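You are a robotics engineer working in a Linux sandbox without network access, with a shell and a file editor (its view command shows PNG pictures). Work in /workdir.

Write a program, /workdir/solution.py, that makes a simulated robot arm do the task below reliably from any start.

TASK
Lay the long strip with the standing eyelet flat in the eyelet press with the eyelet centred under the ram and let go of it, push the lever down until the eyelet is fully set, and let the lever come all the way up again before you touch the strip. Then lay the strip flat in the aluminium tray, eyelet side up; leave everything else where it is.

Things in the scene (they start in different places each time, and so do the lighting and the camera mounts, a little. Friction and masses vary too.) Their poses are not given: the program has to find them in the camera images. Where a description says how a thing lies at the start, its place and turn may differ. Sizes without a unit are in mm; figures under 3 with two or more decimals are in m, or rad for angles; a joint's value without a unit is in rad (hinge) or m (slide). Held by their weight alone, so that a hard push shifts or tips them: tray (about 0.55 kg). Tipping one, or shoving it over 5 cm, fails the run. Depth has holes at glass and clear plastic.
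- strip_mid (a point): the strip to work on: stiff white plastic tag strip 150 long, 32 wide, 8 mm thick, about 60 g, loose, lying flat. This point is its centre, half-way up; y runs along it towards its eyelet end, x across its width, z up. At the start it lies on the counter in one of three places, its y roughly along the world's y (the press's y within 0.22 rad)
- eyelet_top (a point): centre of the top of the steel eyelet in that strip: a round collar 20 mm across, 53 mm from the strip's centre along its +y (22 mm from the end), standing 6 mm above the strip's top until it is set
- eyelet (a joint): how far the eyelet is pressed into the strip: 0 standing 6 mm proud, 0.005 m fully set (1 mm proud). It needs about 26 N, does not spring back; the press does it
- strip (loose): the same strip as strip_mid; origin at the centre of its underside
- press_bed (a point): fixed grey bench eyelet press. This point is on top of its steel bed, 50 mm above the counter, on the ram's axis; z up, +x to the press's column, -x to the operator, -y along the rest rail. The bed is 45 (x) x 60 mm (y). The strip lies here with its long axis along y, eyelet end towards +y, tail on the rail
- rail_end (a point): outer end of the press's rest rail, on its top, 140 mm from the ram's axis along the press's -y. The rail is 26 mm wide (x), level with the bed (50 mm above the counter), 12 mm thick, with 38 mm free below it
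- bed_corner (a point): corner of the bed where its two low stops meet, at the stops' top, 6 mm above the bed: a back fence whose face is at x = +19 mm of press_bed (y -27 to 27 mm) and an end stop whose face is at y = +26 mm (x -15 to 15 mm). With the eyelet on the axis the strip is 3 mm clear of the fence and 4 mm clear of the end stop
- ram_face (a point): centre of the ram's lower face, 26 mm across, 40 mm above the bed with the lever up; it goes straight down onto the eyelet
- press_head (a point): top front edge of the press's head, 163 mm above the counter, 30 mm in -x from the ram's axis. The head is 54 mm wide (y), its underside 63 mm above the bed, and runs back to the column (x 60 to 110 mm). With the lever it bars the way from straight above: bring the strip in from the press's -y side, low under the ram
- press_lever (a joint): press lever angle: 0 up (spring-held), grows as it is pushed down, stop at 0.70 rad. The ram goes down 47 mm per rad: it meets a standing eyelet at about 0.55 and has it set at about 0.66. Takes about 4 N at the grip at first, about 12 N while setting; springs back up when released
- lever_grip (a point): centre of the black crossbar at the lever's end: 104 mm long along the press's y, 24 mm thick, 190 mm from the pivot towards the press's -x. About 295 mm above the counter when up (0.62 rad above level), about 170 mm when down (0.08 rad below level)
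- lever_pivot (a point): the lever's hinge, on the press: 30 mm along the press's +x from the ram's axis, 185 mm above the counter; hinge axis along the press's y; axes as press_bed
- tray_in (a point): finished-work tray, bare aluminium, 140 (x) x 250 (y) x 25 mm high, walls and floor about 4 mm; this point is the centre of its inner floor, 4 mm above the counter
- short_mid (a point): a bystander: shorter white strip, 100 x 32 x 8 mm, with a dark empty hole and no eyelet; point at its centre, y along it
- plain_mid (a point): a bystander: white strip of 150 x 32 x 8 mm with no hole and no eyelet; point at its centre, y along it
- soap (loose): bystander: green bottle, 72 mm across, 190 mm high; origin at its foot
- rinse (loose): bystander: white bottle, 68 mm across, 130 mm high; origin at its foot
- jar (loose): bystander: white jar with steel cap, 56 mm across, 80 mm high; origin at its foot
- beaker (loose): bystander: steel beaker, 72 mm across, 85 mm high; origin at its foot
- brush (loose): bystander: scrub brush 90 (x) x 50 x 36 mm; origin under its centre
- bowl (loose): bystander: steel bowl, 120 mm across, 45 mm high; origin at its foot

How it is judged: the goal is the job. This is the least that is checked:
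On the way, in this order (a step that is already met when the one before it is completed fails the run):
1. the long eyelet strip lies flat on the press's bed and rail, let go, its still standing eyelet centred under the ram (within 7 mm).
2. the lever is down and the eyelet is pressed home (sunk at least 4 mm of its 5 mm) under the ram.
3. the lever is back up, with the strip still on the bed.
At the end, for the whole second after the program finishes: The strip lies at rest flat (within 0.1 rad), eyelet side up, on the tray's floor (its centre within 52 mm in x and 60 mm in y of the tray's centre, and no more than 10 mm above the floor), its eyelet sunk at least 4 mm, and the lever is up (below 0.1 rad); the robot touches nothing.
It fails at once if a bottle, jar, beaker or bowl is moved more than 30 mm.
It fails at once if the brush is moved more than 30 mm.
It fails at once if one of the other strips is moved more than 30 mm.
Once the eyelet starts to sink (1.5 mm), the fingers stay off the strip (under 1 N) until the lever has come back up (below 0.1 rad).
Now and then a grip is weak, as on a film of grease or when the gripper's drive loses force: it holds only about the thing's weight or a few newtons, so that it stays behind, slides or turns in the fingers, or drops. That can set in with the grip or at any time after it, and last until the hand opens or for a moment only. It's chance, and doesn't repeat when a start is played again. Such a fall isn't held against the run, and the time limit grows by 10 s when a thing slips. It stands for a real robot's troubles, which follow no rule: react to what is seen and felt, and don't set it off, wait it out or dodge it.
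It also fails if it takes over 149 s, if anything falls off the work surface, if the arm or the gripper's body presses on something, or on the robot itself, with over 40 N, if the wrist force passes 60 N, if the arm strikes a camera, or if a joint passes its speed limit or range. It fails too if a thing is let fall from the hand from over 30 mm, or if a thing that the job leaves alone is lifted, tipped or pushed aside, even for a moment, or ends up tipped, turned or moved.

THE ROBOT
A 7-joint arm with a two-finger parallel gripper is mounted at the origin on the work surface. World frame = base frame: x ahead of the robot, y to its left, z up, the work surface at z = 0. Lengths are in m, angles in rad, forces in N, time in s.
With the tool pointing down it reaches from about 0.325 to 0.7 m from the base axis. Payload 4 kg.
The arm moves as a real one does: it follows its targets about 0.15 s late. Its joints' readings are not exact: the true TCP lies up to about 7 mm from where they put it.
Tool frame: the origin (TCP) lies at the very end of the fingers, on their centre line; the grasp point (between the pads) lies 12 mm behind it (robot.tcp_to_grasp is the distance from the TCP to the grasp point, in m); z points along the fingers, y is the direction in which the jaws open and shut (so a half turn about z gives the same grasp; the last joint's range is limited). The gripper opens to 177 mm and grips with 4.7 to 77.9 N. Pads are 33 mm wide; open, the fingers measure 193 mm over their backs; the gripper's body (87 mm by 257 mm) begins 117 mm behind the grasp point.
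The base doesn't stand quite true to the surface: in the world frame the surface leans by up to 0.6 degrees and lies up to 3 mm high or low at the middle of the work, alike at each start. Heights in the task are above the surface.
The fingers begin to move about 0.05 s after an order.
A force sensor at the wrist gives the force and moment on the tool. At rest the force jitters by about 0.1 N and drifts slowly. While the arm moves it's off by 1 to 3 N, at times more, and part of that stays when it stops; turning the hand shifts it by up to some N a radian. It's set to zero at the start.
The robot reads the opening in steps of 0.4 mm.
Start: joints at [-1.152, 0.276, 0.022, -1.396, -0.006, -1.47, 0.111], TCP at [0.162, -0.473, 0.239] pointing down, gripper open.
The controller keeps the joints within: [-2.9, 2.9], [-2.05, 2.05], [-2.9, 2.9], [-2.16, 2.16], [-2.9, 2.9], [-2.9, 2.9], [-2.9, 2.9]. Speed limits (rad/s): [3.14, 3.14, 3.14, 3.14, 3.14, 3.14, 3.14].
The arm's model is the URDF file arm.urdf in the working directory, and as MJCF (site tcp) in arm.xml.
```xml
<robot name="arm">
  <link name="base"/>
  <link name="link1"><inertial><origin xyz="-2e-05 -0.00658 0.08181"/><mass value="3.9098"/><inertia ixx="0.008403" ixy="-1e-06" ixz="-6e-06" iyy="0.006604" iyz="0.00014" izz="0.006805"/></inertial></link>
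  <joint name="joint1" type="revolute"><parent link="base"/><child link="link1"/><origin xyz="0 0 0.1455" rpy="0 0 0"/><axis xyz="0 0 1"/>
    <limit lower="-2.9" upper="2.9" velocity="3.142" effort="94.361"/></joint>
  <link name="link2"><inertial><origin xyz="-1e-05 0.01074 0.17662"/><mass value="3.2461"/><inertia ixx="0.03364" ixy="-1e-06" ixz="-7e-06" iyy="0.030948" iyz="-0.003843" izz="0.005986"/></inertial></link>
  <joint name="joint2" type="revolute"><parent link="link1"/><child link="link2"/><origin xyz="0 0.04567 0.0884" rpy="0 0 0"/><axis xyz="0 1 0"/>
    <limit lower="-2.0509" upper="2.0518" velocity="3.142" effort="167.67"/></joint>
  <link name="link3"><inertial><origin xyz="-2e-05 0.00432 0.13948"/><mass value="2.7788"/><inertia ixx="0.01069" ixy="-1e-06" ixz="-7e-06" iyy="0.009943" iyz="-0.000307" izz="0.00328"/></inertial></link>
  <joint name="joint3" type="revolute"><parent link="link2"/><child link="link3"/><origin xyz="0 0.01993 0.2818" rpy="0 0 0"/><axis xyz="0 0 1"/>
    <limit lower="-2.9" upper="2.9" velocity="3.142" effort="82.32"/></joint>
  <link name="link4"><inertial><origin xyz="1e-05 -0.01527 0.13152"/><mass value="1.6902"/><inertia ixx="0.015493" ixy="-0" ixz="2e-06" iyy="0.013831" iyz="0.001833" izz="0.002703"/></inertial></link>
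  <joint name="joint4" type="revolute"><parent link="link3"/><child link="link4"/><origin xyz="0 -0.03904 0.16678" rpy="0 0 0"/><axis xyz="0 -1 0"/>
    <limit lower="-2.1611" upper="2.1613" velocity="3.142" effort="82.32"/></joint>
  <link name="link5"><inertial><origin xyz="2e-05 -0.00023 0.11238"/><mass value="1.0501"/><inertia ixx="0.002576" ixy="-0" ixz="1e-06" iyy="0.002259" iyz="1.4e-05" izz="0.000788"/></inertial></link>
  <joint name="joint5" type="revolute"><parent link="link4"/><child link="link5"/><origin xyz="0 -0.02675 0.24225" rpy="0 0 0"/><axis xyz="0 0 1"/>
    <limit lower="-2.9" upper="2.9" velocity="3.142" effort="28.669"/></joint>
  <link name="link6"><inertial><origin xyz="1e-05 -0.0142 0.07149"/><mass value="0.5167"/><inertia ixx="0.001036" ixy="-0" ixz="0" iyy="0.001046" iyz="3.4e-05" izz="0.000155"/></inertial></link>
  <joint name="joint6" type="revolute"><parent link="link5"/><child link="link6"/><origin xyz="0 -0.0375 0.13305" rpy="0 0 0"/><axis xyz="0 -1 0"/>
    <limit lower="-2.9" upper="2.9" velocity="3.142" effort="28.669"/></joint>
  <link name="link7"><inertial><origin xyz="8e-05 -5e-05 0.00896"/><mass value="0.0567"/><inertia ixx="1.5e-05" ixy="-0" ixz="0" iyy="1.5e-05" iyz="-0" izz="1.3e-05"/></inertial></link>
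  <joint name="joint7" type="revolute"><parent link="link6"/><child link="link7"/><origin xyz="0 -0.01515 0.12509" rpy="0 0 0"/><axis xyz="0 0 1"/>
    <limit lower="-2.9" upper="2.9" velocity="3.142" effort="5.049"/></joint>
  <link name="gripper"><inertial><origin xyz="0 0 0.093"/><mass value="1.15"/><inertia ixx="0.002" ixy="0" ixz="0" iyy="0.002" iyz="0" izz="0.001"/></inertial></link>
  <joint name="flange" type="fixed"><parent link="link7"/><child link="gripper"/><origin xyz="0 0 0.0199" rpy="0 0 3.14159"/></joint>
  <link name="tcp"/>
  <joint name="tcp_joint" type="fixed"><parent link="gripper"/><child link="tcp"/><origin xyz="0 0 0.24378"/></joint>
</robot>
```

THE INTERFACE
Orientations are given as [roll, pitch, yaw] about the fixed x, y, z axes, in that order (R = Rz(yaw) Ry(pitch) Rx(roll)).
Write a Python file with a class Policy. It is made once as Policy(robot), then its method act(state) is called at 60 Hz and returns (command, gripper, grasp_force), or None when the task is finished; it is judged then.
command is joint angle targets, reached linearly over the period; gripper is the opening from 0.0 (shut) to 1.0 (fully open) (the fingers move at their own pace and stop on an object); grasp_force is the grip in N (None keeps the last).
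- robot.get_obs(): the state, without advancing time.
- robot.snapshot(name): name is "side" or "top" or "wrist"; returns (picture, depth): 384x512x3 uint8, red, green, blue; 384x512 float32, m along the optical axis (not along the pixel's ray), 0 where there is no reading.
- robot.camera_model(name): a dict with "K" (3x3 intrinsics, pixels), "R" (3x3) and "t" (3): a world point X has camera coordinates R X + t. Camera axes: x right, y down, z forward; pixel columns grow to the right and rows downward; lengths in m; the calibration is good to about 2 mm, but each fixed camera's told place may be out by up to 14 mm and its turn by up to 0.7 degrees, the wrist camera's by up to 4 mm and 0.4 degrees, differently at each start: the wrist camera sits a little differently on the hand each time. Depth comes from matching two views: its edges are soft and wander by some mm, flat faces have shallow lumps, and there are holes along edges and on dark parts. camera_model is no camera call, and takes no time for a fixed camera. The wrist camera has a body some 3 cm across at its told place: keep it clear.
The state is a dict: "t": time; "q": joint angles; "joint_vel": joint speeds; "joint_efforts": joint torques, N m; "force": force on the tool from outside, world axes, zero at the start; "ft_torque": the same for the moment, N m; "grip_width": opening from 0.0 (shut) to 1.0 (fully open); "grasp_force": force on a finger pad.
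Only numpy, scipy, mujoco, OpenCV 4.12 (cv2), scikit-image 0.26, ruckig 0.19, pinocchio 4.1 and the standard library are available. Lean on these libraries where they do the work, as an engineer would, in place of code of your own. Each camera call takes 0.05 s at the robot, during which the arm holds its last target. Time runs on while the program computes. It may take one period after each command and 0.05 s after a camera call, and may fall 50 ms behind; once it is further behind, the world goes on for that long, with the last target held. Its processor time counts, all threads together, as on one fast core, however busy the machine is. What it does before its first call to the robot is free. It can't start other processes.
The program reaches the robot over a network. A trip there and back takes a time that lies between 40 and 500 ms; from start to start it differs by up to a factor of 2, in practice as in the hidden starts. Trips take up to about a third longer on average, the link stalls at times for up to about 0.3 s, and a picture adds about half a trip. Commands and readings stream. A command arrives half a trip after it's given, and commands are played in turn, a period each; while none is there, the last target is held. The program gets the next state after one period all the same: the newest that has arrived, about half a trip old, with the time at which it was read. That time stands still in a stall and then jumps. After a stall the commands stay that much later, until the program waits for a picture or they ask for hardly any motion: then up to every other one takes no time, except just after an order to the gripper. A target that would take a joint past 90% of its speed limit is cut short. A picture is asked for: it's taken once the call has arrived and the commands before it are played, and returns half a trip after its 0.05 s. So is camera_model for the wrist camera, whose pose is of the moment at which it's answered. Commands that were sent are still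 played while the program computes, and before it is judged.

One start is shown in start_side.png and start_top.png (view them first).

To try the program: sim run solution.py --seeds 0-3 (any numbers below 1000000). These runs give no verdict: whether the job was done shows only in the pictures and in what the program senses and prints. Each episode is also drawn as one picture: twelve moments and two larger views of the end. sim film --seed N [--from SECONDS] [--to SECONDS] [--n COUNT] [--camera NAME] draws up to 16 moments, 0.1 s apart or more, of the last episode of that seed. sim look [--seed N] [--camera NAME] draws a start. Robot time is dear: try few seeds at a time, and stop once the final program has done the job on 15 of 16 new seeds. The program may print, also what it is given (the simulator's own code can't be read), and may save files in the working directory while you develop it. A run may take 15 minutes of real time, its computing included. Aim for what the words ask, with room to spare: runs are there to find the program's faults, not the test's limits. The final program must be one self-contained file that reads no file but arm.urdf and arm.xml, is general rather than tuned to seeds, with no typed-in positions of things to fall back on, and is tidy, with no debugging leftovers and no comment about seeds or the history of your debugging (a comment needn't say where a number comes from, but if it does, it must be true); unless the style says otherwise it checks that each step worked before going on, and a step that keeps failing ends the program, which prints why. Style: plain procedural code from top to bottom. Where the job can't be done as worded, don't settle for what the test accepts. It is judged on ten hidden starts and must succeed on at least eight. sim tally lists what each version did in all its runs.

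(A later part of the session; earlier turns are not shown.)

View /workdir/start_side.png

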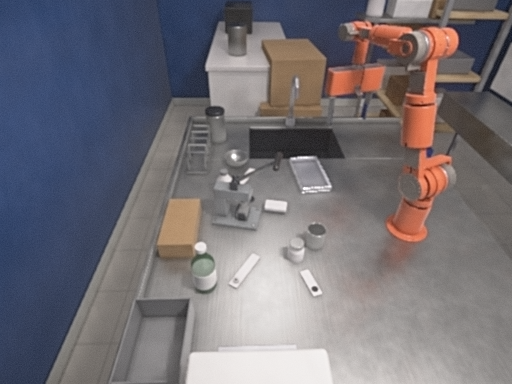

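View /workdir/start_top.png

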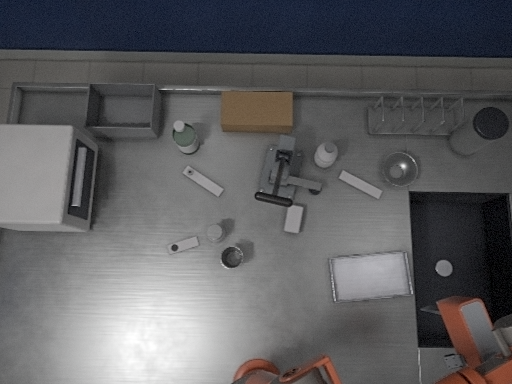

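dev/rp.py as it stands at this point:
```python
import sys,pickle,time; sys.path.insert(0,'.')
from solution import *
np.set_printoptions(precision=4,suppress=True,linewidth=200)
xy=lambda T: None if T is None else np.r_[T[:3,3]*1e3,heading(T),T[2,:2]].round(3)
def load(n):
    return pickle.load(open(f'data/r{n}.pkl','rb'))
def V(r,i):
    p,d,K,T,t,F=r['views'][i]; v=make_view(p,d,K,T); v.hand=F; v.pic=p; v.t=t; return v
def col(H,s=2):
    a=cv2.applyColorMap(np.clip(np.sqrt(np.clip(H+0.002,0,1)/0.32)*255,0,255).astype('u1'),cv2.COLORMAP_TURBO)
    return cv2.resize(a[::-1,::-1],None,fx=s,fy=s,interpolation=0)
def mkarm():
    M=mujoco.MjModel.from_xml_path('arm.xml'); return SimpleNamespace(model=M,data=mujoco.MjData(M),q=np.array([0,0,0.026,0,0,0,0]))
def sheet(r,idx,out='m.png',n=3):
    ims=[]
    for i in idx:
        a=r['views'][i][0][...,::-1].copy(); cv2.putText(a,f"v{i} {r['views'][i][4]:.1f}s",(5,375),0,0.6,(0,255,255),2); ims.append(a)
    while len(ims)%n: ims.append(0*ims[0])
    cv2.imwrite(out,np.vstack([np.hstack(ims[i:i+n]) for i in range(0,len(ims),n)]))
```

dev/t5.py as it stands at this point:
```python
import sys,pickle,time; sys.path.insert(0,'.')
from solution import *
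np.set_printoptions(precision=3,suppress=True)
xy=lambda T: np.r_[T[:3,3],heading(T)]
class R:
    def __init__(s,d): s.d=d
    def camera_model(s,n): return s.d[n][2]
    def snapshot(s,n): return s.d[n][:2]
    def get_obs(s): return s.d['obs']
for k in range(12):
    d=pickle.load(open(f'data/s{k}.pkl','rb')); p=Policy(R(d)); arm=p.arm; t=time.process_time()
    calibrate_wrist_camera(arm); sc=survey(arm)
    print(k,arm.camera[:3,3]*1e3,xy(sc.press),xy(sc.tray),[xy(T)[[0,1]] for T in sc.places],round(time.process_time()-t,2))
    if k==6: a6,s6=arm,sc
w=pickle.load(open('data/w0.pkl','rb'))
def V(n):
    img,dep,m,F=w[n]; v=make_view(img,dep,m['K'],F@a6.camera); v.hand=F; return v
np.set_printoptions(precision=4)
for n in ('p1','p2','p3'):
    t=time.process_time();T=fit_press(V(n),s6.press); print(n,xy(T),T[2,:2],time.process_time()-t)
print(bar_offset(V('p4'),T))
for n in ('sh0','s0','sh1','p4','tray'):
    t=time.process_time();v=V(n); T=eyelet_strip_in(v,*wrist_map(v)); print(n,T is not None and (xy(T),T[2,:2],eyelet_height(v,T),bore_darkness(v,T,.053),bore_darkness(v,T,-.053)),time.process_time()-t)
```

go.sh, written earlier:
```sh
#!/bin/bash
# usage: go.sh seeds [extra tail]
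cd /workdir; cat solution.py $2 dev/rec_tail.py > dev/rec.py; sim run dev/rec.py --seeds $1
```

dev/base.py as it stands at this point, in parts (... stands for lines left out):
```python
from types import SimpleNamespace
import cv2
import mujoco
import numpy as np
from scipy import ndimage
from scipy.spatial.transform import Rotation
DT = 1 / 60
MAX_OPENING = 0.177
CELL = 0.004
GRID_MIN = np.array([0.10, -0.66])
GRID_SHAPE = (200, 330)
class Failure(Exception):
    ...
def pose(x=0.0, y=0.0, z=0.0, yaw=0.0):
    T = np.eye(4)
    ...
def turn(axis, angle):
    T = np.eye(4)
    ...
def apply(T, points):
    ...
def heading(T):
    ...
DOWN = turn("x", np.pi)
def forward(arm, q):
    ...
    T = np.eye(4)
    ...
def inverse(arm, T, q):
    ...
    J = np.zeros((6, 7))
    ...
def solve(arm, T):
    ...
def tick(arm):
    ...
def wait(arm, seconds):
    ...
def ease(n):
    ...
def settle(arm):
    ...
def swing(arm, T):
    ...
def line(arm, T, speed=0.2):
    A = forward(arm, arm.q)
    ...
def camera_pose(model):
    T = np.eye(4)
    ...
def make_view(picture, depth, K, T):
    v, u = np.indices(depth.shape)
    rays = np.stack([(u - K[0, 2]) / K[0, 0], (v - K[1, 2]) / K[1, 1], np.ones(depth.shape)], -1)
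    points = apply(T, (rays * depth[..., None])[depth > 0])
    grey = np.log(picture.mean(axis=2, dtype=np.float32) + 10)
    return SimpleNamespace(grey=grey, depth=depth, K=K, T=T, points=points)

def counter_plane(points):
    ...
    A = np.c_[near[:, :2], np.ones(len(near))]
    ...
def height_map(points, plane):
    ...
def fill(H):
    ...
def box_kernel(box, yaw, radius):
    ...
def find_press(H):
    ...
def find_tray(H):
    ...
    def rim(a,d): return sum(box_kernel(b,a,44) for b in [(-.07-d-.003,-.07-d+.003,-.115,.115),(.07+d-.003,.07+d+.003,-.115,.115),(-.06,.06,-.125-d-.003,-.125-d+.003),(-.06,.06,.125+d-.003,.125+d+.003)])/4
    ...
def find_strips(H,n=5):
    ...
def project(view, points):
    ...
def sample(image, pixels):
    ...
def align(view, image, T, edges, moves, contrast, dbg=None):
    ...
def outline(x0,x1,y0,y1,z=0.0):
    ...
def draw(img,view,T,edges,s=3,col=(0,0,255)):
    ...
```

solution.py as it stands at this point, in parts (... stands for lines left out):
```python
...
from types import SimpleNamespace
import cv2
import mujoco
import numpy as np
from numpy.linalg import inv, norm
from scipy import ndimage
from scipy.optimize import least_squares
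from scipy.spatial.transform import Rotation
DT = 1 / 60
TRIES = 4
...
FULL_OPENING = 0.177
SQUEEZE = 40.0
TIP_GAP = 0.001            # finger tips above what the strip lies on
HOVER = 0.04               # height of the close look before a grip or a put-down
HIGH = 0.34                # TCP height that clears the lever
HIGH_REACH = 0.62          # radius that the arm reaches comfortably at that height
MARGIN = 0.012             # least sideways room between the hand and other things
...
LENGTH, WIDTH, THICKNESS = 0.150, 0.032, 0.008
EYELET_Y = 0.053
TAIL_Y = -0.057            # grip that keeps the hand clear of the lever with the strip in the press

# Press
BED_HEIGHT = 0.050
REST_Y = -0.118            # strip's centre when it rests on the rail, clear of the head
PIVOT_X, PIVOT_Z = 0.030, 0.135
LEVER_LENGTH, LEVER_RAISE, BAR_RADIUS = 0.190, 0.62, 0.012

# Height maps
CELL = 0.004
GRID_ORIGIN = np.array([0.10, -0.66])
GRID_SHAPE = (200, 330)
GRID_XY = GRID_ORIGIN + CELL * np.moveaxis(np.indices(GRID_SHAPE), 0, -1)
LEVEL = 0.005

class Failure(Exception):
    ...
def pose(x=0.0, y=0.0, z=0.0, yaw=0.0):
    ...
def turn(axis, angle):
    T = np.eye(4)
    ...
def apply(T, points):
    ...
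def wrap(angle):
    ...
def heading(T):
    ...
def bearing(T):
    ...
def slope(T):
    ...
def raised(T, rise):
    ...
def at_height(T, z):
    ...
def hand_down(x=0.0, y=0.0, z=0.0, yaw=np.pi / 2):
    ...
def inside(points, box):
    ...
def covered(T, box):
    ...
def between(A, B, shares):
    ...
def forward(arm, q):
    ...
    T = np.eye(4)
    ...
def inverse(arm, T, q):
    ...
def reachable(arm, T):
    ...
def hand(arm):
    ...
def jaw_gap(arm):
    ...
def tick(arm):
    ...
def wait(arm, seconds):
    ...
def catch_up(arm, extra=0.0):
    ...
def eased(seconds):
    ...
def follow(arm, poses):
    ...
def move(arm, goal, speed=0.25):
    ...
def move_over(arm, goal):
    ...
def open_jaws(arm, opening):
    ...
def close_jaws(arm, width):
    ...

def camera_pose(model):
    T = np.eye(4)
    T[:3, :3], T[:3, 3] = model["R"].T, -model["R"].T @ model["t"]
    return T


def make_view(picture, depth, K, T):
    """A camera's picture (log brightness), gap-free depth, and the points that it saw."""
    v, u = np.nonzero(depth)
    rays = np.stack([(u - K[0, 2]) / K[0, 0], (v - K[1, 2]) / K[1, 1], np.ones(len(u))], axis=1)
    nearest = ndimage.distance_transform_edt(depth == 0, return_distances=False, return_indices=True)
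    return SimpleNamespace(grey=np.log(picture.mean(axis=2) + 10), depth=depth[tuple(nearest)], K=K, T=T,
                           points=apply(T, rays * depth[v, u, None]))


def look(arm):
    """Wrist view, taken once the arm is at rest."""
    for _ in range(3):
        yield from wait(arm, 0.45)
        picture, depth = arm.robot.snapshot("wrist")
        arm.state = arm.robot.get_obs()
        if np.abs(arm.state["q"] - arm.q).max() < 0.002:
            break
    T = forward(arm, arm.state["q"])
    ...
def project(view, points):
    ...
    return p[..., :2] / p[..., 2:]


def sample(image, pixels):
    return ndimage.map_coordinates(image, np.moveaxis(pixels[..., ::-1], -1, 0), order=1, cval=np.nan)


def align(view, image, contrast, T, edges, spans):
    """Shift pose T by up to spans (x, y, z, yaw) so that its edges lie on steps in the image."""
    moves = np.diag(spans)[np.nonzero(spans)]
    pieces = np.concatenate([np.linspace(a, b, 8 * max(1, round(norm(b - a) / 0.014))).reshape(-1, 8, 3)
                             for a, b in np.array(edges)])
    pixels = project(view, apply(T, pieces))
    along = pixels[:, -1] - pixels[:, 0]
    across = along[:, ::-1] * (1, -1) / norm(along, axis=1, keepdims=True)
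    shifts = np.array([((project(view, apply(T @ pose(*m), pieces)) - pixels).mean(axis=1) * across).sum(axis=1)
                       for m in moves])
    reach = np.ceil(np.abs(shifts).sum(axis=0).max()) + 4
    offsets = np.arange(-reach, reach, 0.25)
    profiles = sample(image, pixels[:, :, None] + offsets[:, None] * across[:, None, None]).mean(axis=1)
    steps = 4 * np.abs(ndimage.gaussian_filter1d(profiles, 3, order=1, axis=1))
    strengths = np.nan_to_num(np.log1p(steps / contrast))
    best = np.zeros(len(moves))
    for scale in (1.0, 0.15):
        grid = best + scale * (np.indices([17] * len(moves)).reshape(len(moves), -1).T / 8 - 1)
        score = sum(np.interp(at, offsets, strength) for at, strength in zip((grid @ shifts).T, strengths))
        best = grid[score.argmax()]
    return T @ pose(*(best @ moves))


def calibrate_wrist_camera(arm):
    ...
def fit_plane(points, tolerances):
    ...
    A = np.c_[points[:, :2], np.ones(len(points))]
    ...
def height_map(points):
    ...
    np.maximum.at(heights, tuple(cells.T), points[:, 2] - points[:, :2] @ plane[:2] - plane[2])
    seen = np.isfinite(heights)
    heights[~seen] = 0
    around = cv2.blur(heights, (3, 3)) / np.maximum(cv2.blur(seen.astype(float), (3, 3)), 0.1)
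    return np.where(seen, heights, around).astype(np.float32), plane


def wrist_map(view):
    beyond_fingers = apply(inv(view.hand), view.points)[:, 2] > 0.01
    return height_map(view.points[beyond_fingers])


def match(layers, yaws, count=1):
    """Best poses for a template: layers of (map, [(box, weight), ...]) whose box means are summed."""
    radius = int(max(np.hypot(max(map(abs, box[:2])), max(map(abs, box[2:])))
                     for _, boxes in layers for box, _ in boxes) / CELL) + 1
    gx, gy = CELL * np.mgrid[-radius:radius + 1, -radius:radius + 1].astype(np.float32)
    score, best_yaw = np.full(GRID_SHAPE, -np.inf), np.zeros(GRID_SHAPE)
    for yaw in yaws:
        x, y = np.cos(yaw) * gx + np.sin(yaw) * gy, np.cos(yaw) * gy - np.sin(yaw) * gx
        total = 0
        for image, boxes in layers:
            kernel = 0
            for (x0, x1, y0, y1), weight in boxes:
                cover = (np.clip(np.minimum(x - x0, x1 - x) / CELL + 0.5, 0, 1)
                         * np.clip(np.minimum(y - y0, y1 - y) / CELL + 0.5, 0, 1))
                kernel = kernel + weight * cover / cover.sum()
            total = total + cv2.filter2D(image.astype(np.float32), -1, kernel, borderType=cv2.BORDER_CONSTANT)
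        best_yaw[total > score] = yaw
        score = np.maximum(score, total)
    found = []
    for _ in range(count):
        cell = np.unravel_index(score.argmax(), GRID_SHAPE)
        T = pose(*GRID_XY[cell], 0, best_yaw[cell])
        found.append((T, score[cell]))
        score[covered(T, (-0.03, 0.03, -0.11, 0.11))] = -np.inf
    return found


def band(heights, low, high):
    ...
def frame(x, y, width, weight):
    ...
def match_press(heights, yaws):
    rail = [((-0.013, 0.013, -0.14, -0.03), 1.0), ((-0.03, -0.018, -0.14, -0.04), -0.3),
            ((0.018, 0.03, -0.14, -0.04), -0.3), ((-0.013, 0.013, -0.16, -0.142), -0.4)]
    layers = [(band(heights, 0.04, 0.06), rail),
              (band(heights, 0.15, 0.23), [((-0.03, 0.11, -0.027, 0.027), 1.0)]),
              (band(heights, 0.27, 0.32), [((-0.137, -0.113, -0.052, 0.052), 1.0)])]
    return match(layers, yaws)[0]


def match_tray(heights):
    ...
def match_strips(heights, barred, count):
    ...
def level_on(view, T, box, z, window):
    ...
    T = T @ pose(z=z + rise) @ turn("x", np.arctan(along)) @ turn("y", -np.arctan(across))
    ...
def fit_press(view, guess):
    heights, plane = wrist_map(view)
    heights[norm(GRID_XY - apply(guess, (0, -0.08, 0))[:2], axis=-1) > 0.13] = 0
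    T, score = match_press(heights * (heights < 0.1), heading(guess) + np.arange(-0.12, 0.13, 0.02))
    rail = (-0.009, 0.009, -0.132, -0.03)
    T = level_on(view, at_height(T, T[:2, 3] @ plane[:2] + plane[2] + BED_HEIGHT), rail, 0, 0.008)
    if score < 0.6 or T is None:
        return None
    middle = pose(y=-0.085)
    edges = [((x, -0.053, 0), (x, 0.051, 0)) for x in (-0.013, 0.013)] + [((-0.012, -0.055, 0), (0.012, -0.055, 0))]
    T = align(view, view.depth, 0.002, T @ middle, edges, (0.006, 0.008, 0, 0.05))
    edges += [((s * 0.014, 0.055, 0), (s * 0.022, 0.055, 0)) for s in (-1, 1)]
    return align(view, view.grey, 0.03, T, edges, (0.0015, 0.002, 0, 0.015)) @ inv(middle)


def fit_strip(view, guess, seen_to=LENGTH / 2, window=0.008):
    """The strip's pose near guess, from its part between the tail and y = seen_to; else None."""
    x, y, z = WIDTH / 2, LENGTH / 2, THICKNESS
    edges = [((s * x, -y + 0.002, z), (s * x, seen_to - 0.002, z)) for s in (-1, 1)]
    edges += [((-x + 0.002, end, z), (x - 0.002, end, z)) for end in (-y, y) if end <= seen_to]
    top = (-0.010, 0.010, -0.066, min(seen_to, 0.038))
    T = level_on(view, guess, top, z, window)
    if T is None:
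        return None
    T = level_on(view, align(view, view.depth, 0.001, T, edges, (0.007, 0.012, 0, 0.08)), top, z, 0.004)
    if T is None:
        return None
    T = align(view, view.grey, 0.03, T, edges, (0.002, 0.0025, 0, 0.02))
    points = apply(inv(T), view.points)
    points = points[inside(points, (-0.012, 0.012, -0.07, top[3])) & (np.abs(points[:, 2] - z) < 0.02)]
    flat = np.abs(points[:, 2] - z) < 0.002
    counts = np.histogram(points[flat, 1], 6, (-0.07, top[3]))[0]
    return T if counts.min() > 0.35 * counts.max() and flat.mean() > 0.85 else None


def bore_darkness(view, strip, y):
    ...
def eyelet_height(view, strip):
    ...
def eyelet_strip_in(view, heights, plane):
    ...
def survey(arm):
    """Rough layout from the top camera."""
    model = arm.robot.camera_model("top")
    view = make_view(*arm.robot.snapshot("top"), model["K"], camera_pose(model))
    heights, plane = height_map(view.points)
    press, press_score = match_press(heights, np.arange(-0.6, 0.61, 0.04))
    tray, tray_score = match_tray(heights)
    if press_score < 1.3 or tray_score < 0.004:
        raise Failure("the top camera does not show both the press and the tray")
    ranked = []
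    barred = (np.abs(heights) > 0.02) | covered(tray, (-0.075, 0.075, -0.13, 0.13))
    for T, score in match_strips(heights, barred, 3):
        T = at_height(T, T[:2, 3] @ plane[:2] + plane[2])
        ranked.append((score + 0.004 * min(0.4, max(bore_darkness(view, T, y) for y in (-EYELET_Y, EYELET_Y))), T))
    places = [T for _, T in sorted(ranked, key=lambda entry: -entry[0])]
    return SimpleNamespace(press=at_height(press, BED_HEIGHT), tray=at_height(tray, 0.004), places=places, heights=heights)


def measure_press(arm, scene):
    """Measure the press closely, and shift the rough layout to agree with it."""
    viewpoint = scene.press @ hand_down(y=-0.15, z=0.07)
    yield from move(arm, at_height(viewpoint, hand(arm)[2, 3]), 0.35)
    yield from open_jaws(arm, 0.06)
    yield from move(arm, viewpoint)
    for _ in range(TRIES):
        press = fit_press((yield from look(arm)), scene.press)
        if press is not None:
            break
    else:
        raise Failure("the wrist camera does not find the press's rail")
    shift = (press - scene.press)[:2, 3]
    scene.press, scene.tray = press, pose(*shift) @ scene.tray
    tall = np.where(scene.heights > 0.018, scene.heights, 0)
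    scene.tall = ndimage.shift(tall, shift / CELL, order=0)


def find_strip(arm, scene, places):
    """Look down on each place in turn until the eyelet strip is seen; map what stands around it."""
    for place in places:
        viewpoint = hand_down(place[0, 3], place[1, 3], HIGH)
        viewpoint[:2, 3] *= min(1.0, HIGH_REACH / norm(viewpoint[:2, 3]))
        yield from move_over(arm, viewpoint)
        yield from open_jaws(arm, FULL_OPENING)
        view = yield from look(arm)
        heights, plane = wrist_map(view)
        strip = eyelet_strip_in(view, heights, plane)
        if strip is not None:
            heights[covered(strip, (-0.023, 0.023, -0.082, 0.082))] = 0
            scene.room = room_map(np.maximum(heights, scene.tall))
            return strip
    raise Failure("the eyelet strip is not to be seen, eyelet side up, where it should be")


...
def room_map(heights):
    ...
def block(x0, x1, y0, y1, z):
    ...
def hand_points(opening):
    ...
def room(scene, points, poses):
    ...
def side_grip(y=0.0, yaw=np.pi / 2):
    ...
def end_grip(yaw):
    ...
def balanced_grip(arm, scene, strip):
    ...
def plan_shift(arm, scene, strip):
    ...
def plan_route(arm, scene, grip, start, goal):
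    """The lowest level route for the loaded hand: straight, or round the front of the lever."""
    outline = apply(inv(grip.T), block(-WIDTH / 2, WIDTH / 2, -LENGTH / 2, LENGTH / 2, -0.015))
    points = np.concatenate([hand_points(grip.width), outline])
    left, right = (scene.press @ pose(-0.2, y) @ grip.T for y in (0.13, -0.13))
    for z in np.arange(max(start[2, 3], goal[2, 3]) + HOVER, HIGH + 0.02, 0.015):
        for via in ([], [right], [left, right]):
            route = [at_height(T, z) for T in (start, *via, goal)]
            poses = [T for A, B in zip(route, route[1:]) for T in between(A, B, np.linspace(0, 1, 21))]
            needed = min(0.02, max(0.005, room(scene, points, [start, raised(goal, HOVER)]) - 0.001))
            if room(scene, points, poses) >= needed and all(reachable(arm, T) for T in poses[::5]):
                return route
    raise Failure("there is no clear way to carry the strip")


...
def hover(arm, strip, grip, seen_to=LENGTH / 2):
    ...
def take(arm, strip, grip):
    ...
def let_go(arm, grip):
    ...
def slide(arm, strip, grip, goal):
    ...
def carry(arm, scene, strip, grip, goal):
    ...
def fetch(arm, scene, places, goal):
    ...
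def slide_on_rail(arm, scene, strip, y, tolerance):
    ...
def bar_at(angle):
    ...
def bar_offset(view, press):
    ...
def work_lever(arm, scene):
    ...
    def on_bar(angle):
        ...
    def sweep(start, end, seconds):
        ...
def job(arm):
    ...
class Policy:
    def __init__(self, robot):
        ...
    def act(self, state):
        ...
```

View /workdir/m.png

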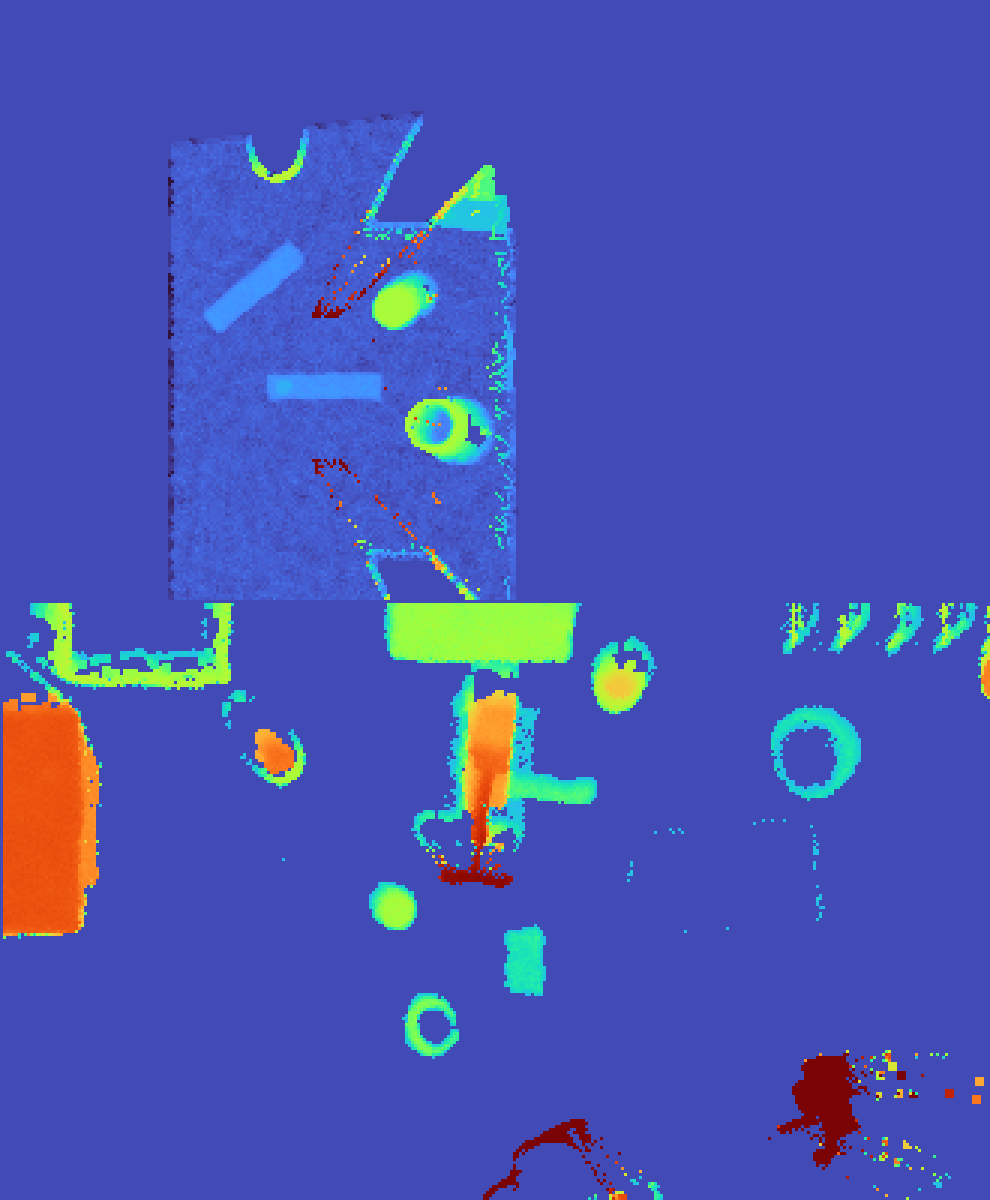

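```bash
cd /workdir; python - <<'E'
s=open('solution.py').read()
a=s.index('def make_view'); b=s.index('def look(')
s=s[:a]+'''def make_view(picture, depth, K, T):
    """A camera's picture (log brightness), its depth without gaps and specks, and the points it saw."""
    nearest = ndimage.distance_transform_edt(depth == 0, return_distances=False, return_indices=True)
    smooth = cv2.medianBlur(depth[tuple(nearest)], 5)
    good = np.abs(depth - smooth) < 0.012
    v, u = np.nonzero(good)
    rays = np.stack([(u - K[0, 2]) / K[0, 0], (v - K[1, 2]) / K[1, 1], np.ones(len(u))], axis=1)
    return SimpleNamespace(grey=np.log(picture.mean(axis=2) + 10), depth=np.where(good, depth, smooth), good=good,
                           K=K, T=T, points=apply(T, rays * depth[good][:, None]))


'''+s[b:]
a=s.index('def wrist_map'); b=s.index('def match(')
s=s[:a]+'''def wrist_map(view):
    """Height map of a wrist view, without the hand and the smeared depth around it."""
    on_hand = np.zeros(view.good.shape, bool)
    on_hand[view.good] = apply(inv(view.hand), view.points)[:, 2] < 0.005
    return height_map(view.points[~ndimage.maximum_filter(on_hand, 17)[view.good]])


'''+s[b:]
s=s.replace('''    heights, plane = height_map(view.points)
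    press,''','''    heights, plane = height_map(view.points)
    heights[ndimage.maximum_filter(heights > 0.34, 13)] = 0    # only the arm itself is that high
    press,''')
open('solution.py','w').write(s)
E
python - <<'E'
import sys; sys.path.insert(0,'dev')
from rp import *
r=load(0); H,_=wrist_map(V(r,3))
cv2.imwrite('m.png',np.vstack([col(H,3),col(height_map(V(r,1).points)[0],3)]))
E
python dev/t5.py | cut -c1-220 | tail -21
```

View /workdir/m.png

```text
0 [  73.755   -0.492 -222.008] [ 0.62   0.136  0.05  -0.24 ] [ 0.356 -0.24   0.004  0.04 ] [array([ 0.58 , -0.192]), array([0.432, 0.3  ]), array([0.6  , 0.272])] 0.94
1 [  73.14     3.138 -222.625] [0.548 0.144 0.05  0.16 ] [ 0.48  -0.192  0.004 -0.04 ] [array([0.592, 0.368]), array([0.508, 0.372]), array([ 0.644, -0.26 ])] 0.88
2 [  74.012   -0.357 -223.978] [ 0.644  0.096  0.05  -0.2  ] [ 0.38  -0.352  0.004 -0.12 ] [array([0.636, 0.292]), array([0.468, 0.3  ]), array([ 0.664, -0.312])] 0.87
3 [  71.259    0.516 -221.223] [0.664 0.076 0.05  0.   ] [ 0.528 -0.372  0.004 -0.08 ] [array([0.46 , 0.184]), array([ 0.668, -0.308]), array([0.544, 0.384])] 0.88
4 [  70.514    0.122 -226.121] [ 0.604  0.016  0.05  -0.24 ] [ 0.416 -0.288  0.004 -0.08 ] [array([0.552, 0.392]), array([ 0.64, -0.3 ]), array([0.468, 0.296])] 0.86
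5 [  68.507   -0.49  -224.505] [ 0.648  0.016  0.05  -0.12 ] [ 0.468 -0.248  0.004 -0.12 ] [array([0.532, 0.264]), array([0.432, 0.444]), array([ 0.604, -0.324])] 0.88
6 [  71.653   -0.891 -220.125] [ 0.608  0.012  0.05  -0.04 ] [ 0.48  -0.356  0.004 -0.04 ] [array([0.648, 0.232]), array([0.468, 0.244]), array([ 0.62 , -0.312])] 0.85
7 [  71.875    1.122 -222.103] [ 0.652  0.012  0.05  -0.12 ] [ 0.528 -0.304  0.004  0.08 ] [array([0.376, 0.228]), array([0.512, 0.324]), array([ 0.676, -0.256])] 0.86
8 [  72.614    1.514 -222.224] [0.584 0.068 0.05  0.08 ] [ 0.348 -0.272  0.004 -0.04 ] [array([0.472, 0.208]), array([ 0.604, -0.276]), array([0.58 , 0.316])] 0.85
9 [  71.255   -1.49  -222.217] [0.672 0.052 0.05  0.12 ] [ 0.416 -0.208  0.004  0.08 ] [array([ 0.568, -0.224]), array([0.412, 0.288]), array([0.568, 0.312])] 0.86
10 [  73.488    3.01  -225.119] [ 0.628  0.084  0.05  -0.2  ] [ 0.424 -0.352  0.004  0.08 ] [array([0.5 , 0.38]), array([ 0.628, -0.276]), array([0.596, 0.288])] 0.87
11 [  74.499   -1.37  -224.509] [ 0.544  0.104  0.05  -0.24 ] [ 0.376 -0.284  0.004 -0.08 ] [array([ 0.516, -0.22 ]), array([0.292, 0.3  ]), array([0.508, 0.276])] 0.86
p1 [ 0.607   0.0081  0.0506 -0.0562] [ 0.0001 -0.0061] 0.4508196610000006
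p2 [ 0.6079  0.008   0.051  -0.0565] [-0.    -0.008] 0.5009021919999999
p3 [ 0.6072  0.0094  0.0505 -0.0525] [-0.0001 -0.0072] 0.5069369750000003
[0.0025 0.     0.0017]
sh0 (array([ 0.654 ,  0.2314,  0.0001, -0.0432]), array([ 0.0001, -0.0096]), np.float64(0.005751644293379477), np.float64(1.2680661141618552), np.float64(0.016547382001722788)) 0.7274336390000009
s0 (array([ 0.6545,  0.2321,  0.0009, -0.04  ]), array([-0.    , -0.0096]), np.float64(0.006056276688399635), np.float64(1.2198296111319578), np.float64(-0.016441424656401082)) 0.8019311879999993
sh1 (array([ 0.6551,  0.2316,  0.0003, -0.0409]), array([-0.    , -0.0059]), np.float64(0.00626918966615966), np.float64(1.3370149206562107), np.float64(0.03234499928901169)) 0.8177257240000007
p4 (array([ 0.6522,  0.2349, -0.0006, -0.0417]), array([ 0.    , -0.0031]), np.float64(0.0060890511512636395), np.float64(1.3975047170795758), np.float64(0.061280573876716815)) 0.8122635700000007
tray False 0.9436937709999995
```

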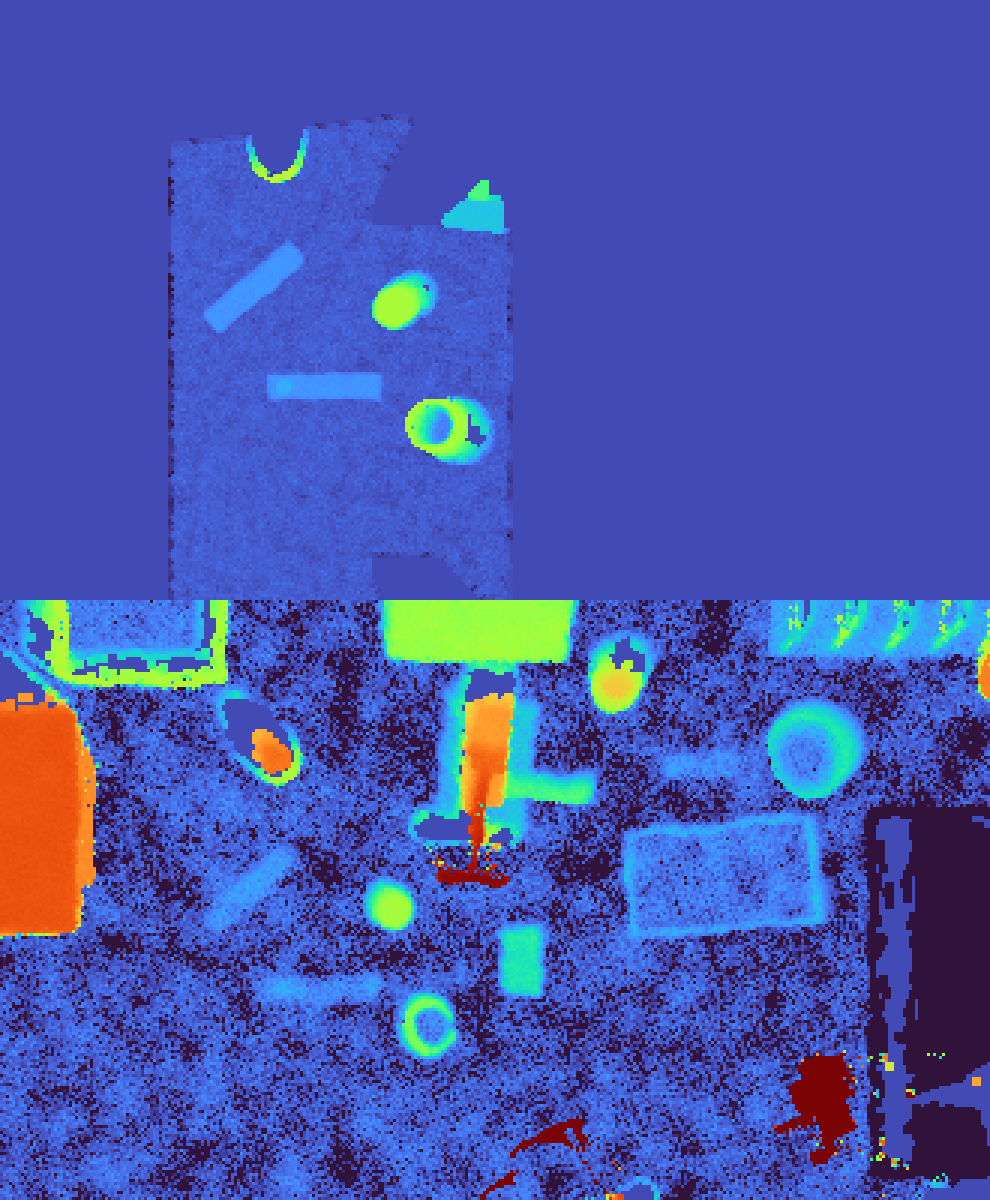

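```bash
cd /workdir; python - <<'E'
s=open('solution.py').read()
s=s.replace('''    tall = np.where(scene.heights > 0.018, scene.heights, 0)
    scene.tall = ndimage.shift(tall, shift / CELL, order=0)
''','''    scene.heights = ndimage.shift(scene.heights * (ndimage.median_filter(scene.heights, 3) > 0.018), shift / CELL, order=0)
    scene.heights[covered(press, BAR_BOX)] = BED_HEIGHT + bar_at(0)[2] + BAR_RADIUS
''')
s=s.replace('''            heights[covered(strip, (-0.023, 0.023, -0.082, 0.082))] = 0
            scene.room = room_map(np.maximum(heights, scene.tall))
''','''            from_top = (heights == 0) | (scene.heights > 0.06)
            heights[covered(strip, (-0.023, 0.023, -0.082, 0.082))] = 0
            scene.room = room_map(np.maximum(heights, scene.heights * from_top))
''')
s=s.replace("[((-0.137, -0.113, -0.052, 0.052), 1.0)]","[(BAR_BOX, 1.0)]")
s=s.replace("0.190, 0.62, 0.012\n","0.190, 0.62, 0.012\nBAR_BOX = (-0.137, -0.113, -0.052, 0.052)    # the crossbar seen from above, lever up\n")
open('solution.py','w').write(s)
E
dev/go.sh 7
```

```text
seed 7: ran (48.14 s, 1.32 s of it while the program computed)
  peaks (forces smoothed over 0.04 s; joint_speed as a share of its limit): {'wrist_N': 6.93, 'joint_speed': 0.51}
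  printed:
    [0.0-7.3] v2 measure_press [651.934   8.468  50.72   -0.122  -0.     -0.01 ] 
    [7.3-13.2] v3 find_strip [383.193 224.737   2.795   0.022  -0.     -0.007] 
    [15.2-17.7] v4 hover [382.645 219.7     2.653   0.027   0.     -0.009] [-292.986  177.345  -46.412    0.149    0.002    0.001]
    route 2 0.333 0.07
    [19.3-20.2] v4 close_jaws True (31.7, 40.3)
    [17.7-30.7] v5 carry None 
    [30.7-32.5] v6 hover [ 637.032 -108.642   52.001   -0.124    0.      -0.009] [  -0.539 -118.06     0.145   -0.002    0.       0.   ]
    [34.0-34.9] v6 close_jaws True (31.7, 40.0)
    [32.5-38.6] v6 slide None 
    [38.6-40.0] v7 hover [644.673 -53.273  52.059  -0.125  -0.     -0.01 ] [  0.306 -62.176   0.741  -0.003   0.     -0.   ]
    [41.5-42.5] v7 close_jaws True (31.7, 40.0)
    [40.0-45.1] v7 slide None 
    [45.1-46.6] v8 hover None 
    stopped: the strip is not on the rail
    saved 1
seed 7 drawn, picture: /workdir/pics/film_15_7.png
1 run
```

```bash
cd /workdir; python - <<'E'
import sys; sys.path.insert(0,'dev')
from rp import *
import matplotlib
E
python - <<'E'
import sys; sys.path.insert(0,'dev')
from rp import *
r=load(1); sheet(r,[2,4,5,6,7,8]); L=r['log']; arm=mkarm(); P=r['scene'].press
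for l in L[(L[:,0]>33)][::12]:
    print(round(l[0],2),((inv(P)@forward(arm,l[8:15]))[:3,3]*1e3).round(1),(l[15:18]@P[:3,:3]).round(1),round(l[18]*177,1),round(l[19],1),l[21:].round(3))
E
```

View /workdir/m.png

```text
33.02 [  -0.2 -175.6   41. ] [-1.1 -0.3 -0.2] 59.8 0.0 [0.048 0.011 0.005]
33.22 [   2.5 -175.5   39. ] [-0.9 -0.4  0.6] 59.8 0.0 [0.043 0.003 0.02 ]
33.4 [   0.9 -175.1   26.7] [-0.4 -0.5 -1.3] 59.8 0.0 [0.05  0.041 0.014]
33.61 [  -0.3 -174.8   17.6] [-0.9 -0.6 -1. ] 59.8 0.0 [0.042 0.022 0.013]
33.82 [  -0.3 -174.7   15. ] [-1.2 -0.8 -0.2] 59.8 0.0 [0.046 0.025 0.025]
34.01 [  -0.5 -174.6    9.7] [-1.2 -0.4 -0.7] 59.8 0.0 [0.015 0.015 0.008]
34.21 [  -0.7 -174.4    3.7] [-1.2 -0.5 -0.4] 59.8 0.0 [0.024 0.015 0.03 ]
34.4 [  -0.6 -174.3    1.5] [-1.1 -0.2 -0.6] 59.8 0.0 [0.023 0.018 0.019]
34.59 [  -0.6 -174.7    1.2] [-1.1 -0.4 -0.5] 39.9 0.0 [0.036 0.018 0.   ]
34.81 [  -0.5 -174.8    1.2] [-1.1 -0.3 -0.5] 31.7 40.0 [0.071 0.024 0.01 ]
35.01 [  -0.5 -174.8    1.2] [-1.  -0.2 -0.5] 31.7 40.0 [0.072 0.017 0.013]
35.17 [  -0.6 -175.     1.2] [-0.9 -0.6 -0.5] 31.7 40.0 [0.068 0.037 0.009]
35.4 [  -0.5 -175.     1.2] [-0.9 -0.5 -0.6] 31.7 40.0 [0.061 0.01  0.012]
35.61 [  -0.5 -175.     1.2] [-0.9 -0.5 -0.5] 31.7 40.0 [ 0.065  0.009 -0.001]
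35.8 [  -1.3 -175.     1.2] [-1.1 -0.3 -0.8] 31.7 40.0 [ 0.026 -0.057  0.023]
36.0 [  -1.7 -175.     1.6] [-1.  -0.5 -1.6] 31.7 40.0 [-0.033  0.037  0.007]
36.18 [  -1.1 -170.6    2.2] [-0.9 -1.3 -1.1] 31.7 40.0 [-0.048  0.014  0.014]
36.42 [   0.1 -155.6    4.6] [-1.1 -0.2 -1.3] 31.7 40.0 [-0.018  0.048  0.02 ]
36.62 [  -0.1 -139.2    4.3] [-1.5 -1.  -1.8] 31.7 40.0 [-0.017  0.035  0.018]
36.8 [  -0.1 -125.5    4.2] [-1.7 -0.4 -1.4] 31.7 40.0 [-0.02   0.04   0.015]
37.01 [   0.1 -113.1    4.1] [-0.9  0.4 -1.2] 31.7 40.0 [0.052 0.02  0.023]
37.21 [   0.  -110.1    4. ] [-0.6 -0.5 -1.3] 31.7 40.0 [-0.007  0.032  0.019]
37.41 [   0.1 -110.     3.7] [-0.6 -0.4 -1.4] 31.7 40.0 [-0.017  0.022  0.024]
37.58 [   0.3 -109.9    2.9] [-0.8 -0.6 -1.6] 31.7 40.0 [-0.006  0.026  0.019]
37.81 [   0.5 -110.     2.7] [-0.7 -0.2 -0.8] 37.0 0.0 [ 0.029 -0.001  0.009]
37.96 [   0.5 -110.     2.7] [-0.9 -0.5 -1. ] 58.1 0.0 [0.043 0.023 0.004]
38.21 [   0.3 -110.     1.9] [-0.8 -0.2 -0.8] 59.8 0.0 [0.028 0.009 0.029]
38.41 [   0.1 -109.9    1.3] [-0.9 -0.3 -0.5] 59.8 0.0 [0.042 0.029 0.012]
38.61 [  -0.1 -109.9    1.2] [-0.  -0.3 -1. ] 59.8 0.0 [ 0.035 -0.056 -0.001]
38.81 [  -2.8 -110.6   13.7] [-0.6 -1.  -0.6] 59.8 0.0 [ 0.038 -0.001  0.02 ]
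38.98 [  -0.4 -111.1   32.5] [-1.  -0.5 -0.3] 59.8 0.0 [0.037 0.003 0.002]
39.21 [  -0.2 -110.8   40.1] [-0.9 -0.4 -0.5] 59.8 0.0 [ 0.037  0.019 -0.007]
39.38 [  -0.2 -110.5   40.6] [-1.  -0.5 -0.6] 59.8 0.0 [0.034 0.018 0.014]
40.24 [  -0.  -110.3   41. ] [-1.  -0.5 -0.7] 59.8 0.0 [0.028 0.023 0.015]
40.42 [  -0.  -110.4   41. ] [-1.2 -0.5 -0.6] 59.8 0.0 [0.027 0.043 0.002]
40.64 [  -0.  -110.6   41. ] [-1.1 -0.5 -0.6] 59.8 0.0 [0.036 0.028 0.012]
40.82 [   2.7 -110.7   38.3] [-0.5  1.   0.1] 59.8 0.0 [0.127 0.01  0.015]
41.05 [   0.6 -117.4   22.3] [-0.4 -0.7 -0.9] 59.8 0.0 [0.039 0.034 0.012]
41.22 [   0.1 -120.6   17.8] [-0.8 -0.4 -0.3] 59.8 0.0 [0.054 0.038 0.006]
41.45 [   0.2 -120.1   13. ] [-0.9 -0.4 -0.8] 59.8 0.0 [ 0.033  0.025 -0.002]
41.64 [   0.  -120.2    6.6] [-1.3 -0.3 -0.9] 59.8 0.0 [0.053 0.018 0.01 ]
41.84 [   0.  -120.1    2.6] [-0.8 -0.5 -0.8] 59.8 0.0 [0.031 0.015 0.011]
42.02 [   0.1 -119.6    1.9] [-0.9 -0.7 -0.9] 55.6 0.0 [0.033 0.021 0.009]
42.25 [   0.2 -119.5    1.9] [-0.9 -0.6 -0.8] 31.7 40.0 [0.029 0.026 0.001]
42.45 [   0.2 -119.5    1.9] [-1.1 -0.8 -0.6] 31.7 40.0 [0.014 0.039 0.025]
42.64 [   0.2 -119.5    1.9] [-1.  -0.6 -0.6] 31.7 40.0 [0.018 0.038 0.021]
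42.84 [   0.2 -119.5    1.9] [-1.  -0.8 -0.2] 31.7 40.0 [0.004 0.047 0.025]
43.03 [   0.2 -119.5    1.9] [-1.  -0.8 -0.4] 31.7 40.0 [0.009 0.043 0.03 ]
43.24 [   0.2 -119.4    1.9] [-0.8 -0.9 -0.2] 31.7 40.0 [-0.035 -0.015  0.   ]
43.36 [  -0.8 -119.3    1.9] [-1.1 -0.7 -1.2] 31.7 40.0 [ 0.017 -0.001  0.   ]
43.63 [  -0.6 -115.5    2.5] [-1.  -3.1 -1.8] 31.7 40.0 [-0.611  0.09   0.019]
43.83 [  -0.7 -115.5    3.4] [-0.8 -4.  -1.9] 31.7 40.0 [-0.979  0.087  0.021]
44.04 [  -1.2 -115.5    4.2] [-0.9 -5.8 -2.2] 31.7 40.0 [-1.497  0.121  0.024]
44.25 [  -0.7 -115.5    4.1] [-0.5 -7.  -2.1] 31.7 40.0 [-1.802  0.203  0.033]
44.42 [   0.1 -109.3    3.6] [-1.4 -2.1  0.8] 38.1 0.0 [-0.163  0.069  0.001]
44.65 [   1.3 -103.7    2.5] [-1.3 -0.4 -0.5] 59.5 0.0 [0.012 0.032 0.006]
44.82 [   0.1 -106.8    2.3] [-1.  -0.2 -0.7] 59.8 0.0 [0.024 0.034 0.011]
45.04 [   0.2 -109.     2.2] [-1.3 -0.3 -1. ] 59.8 0.0 [0.019 0.018 0.018]
45.25 [  -1.7 -109.7    4.1] [-1.  -0.4 -1.7] 59.8 0.0 [0.025 0.037 0.005]
45.42 [  -1.  -110.4   22.5] [-0.9 -0.8 -0.2] 59.8 0.0 [ 0.038 -0.003  0.001]
45.62 [   0.  -110.9   38. ] [-0.8 -0.9 -0.1] 59.8 0.0 [0.029 0.012 0.013]
45.83 [  -0.2 -111.    40.4] [-0.7 -0.3 -0.6] 59.8 0.0 [0.038 0.015 0.019]
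Traceback (most recent call last):
  File "<stdin>", line 3, in <module>
ModuleNotFoundError: No module named 'matplotlib'
```

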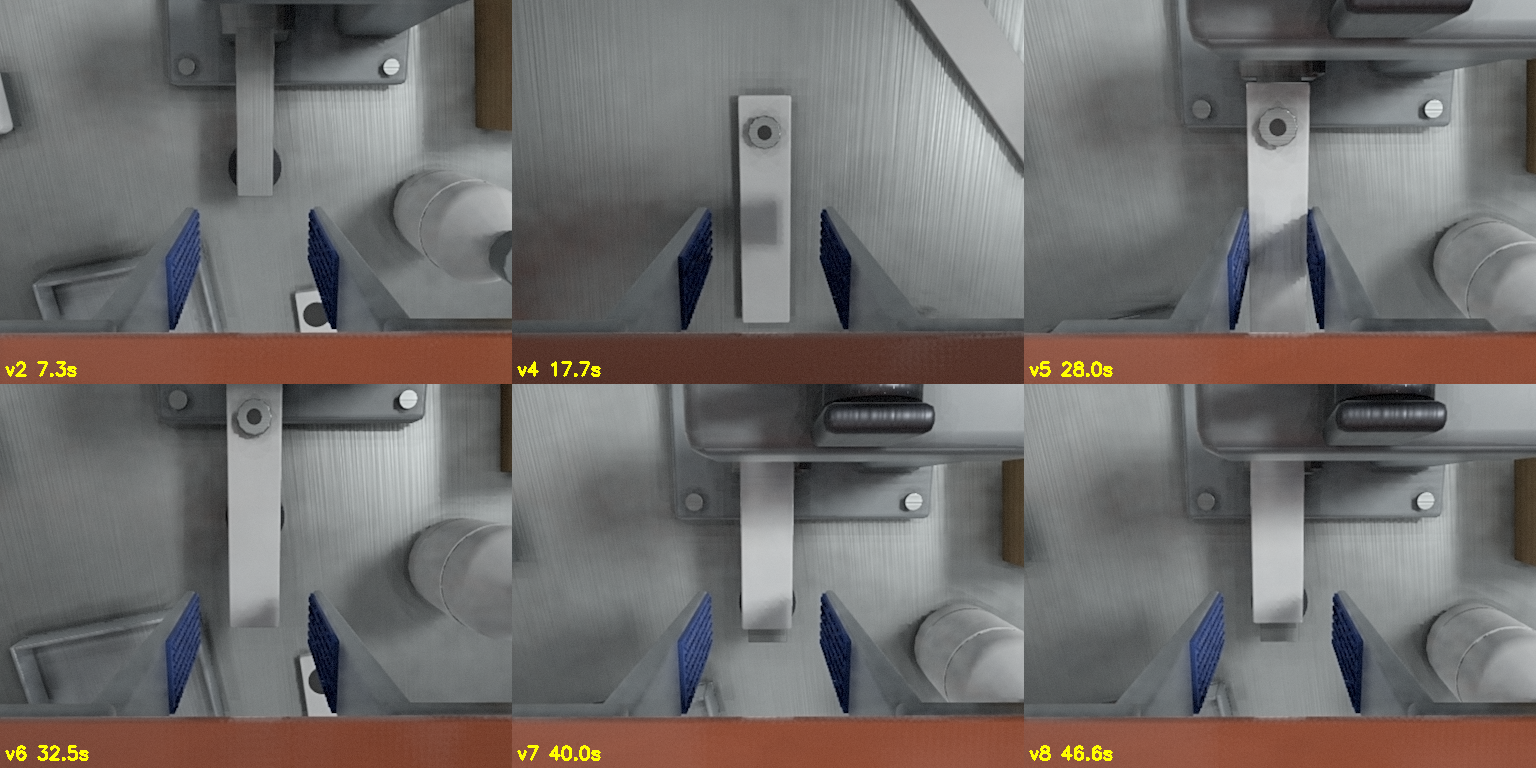

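```bash
cd /workdir; python - <<'E'
s=open('solution.py').read()
a=s.index('    v, u = np.nonzero(good)'); b=s.index('def look(')
s=s[:a]+'''    v, u = np.indices(depth.shape)
    rays = np.stack([(u - K[0, 2]) / K[0, 0], (v - K[1, 2]) / K[1, 1], np.ones(depth.shape)], axis=-1)
    cloud = apply(T, rays * np.where(good, depth, smooth)[..., None])
    return SimpleNamespace(grey=np.log(picture.mean(axis=2) + 10), cloud=cloud, good=good, points=cloud[good], K=K, T=T)


'''+s[b:]
s=s.replace('''"""A camera's picture (log brightness), its depth without gaps and specks, and the points it saw."""''','''"""A camera's picture (log brightness), a point for every pixel, and those of them it really saw."""''')
s=s.replace('''    on_hand = np.zeros(view.good.shape, bool)
    on_hand[view.good] = apply(inv(view.hand), view.points)[:, 2] < 0.005
''','''    on_hand = relief(view, view.hand, -1, 1) < 0.005
''')
s=s.replace('''def align(view''','''def relief(view, T, low, high):
    """Each pixel's z in frame T, cut off so that only steps between low and high show."""
    return np.clip((view.cloud - T[:3, 3]) @ T[:3, 2], low, high)


def align(view''')
s=s.replace("align(view, view.depth, 0.002, T @ middle,","align(view, relief(view, T, -0.035, 0), 0.002, T @ middle,")
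s=s.replace('''    T = level_on(view, align(view, view.depth, 0.001, T, edges, (0.007, 0.012, 0, 0.08)), top, z, 0.004)
''','''    T = align(view, relief(view, T, 0.001, z - 0.001), 0.001, T, edges, (0.007, 0.012, 0, 0.08))
    T = level_on(view, T, top, z, 0.004)
''')
s=s.replace("for y in (0.13, -0.13))","for y in (0.17, -0.19))")
open('solution.py','w').write(s)
E
python - <<'E'
import sys; sys.path.insert(0,'dev')
from rp import *
import solution
r=load(1); P=r['scene'].press
al=solution.align
def spy(v,im,c,T,e,sp):
    o=al(v,im,c,T,e,sp); print('     ',xy(inv(P)@o)); return o
solution.align=spy
print(xy(inv(P)@fit_press(V(r,2),P)))
for i,y,st in ((6,-.118,.05),(7,-.053,.021),(8,-.053,.021)):
    T=fit_strip(V(r,i),P@pose(y=y),st); print(i,xy(inv(P)@T) if T is not None else None)
v=V(r,5); T=fit_strip(v,v.hand@inv(side_grip(0.002).T)); print(xy(side_grip(0.002).T@inv(v.hand)@T))
v=V(r,4); Q=apply(inv(v.hand),v.points)
for z in np.arange(0,-0.15,-0.01):
    q=Q[(abs(Q[:,2]-z)<0.003)&(Q[:,1]>0)&(Q[:,0]>-0.02)]
    if len(q)>5: print(round(z,3),np.percentile(q[:,1],[2,97])*1e3,np.percentile(q[:,0],97)*1e3)
E
```

```text
      [ -0.258 -85.276   0.001   0.002  -0.     -0.   ]
      [ -0.015 -84.988   0.001   0.     -0.     -0.   ]
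[-0.025  0.012 -0.003  0.    -0.    -0.   ]
      [   0.133 -115.822    0.139    0.001    0.       0.   ]
      [  -0.539 -118.058    0.135   -0.002    0.       0.   ]
6 [  -0.539 -118.058    0.135   -0.002    0.       0.   ]
      [  1.27  -52.181   0.739  -0.009   0.     -0.001]
      [  0.298 -53.202   0.739  -0.002   0.     -0.001]
7 [  0.298 -53.202   0.739  -0.002   0.     -0.001]
      [ -1.749 -48.511   0.724   0.042   0.     -0.001]
      [ -1.063 -49.274   0.756   0.019   0.001  -0.001]
8 [ -1.063 -49.274   0.756   0.019   0.001  -0.001]
      [  -1.576 -109.859   24.874   -0.003    0.       0.002]
      [  -0.149 -109.286   24.882   -0.003    0.       0.002]
[-0.191  8.915 -0.2   -0.003  0.     0.002]
0.0 [29.6495 56.559 ] 15.866606570850056
-0.01 [29.2542 37.193 ] 16.256585354758194
-0.02 [29.2859 37.0114] 16.45959565003443
-0.03 [29.4069 37.5625] 16.780048566451615
-0.04 [29.5803 38.2496] 16.742316944417336
-0.05 [29.441  39.3295] 16.4058101176988
-0.06 [29.4826 39.9969] 16.39268334093477
-0.07 [29.4999 38.8115] 16.436958744106004
-0.08 [31.7695 43.0371] 16.555930979900157
-0.09 [31.9145 48.8333] 16.700051301447537
-0.1 [31.5517 43.4593] 16.879045011123843
-0.11 [28.403  53.9128] 16.96683422630305
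-0.12 [29.9942 57.8246] 17.050669145755737
-0.13 [15.4314 61.1429] 20.857546251522948
-0.14 [ 2.7405 56.209 ] 24.663369050537423
```

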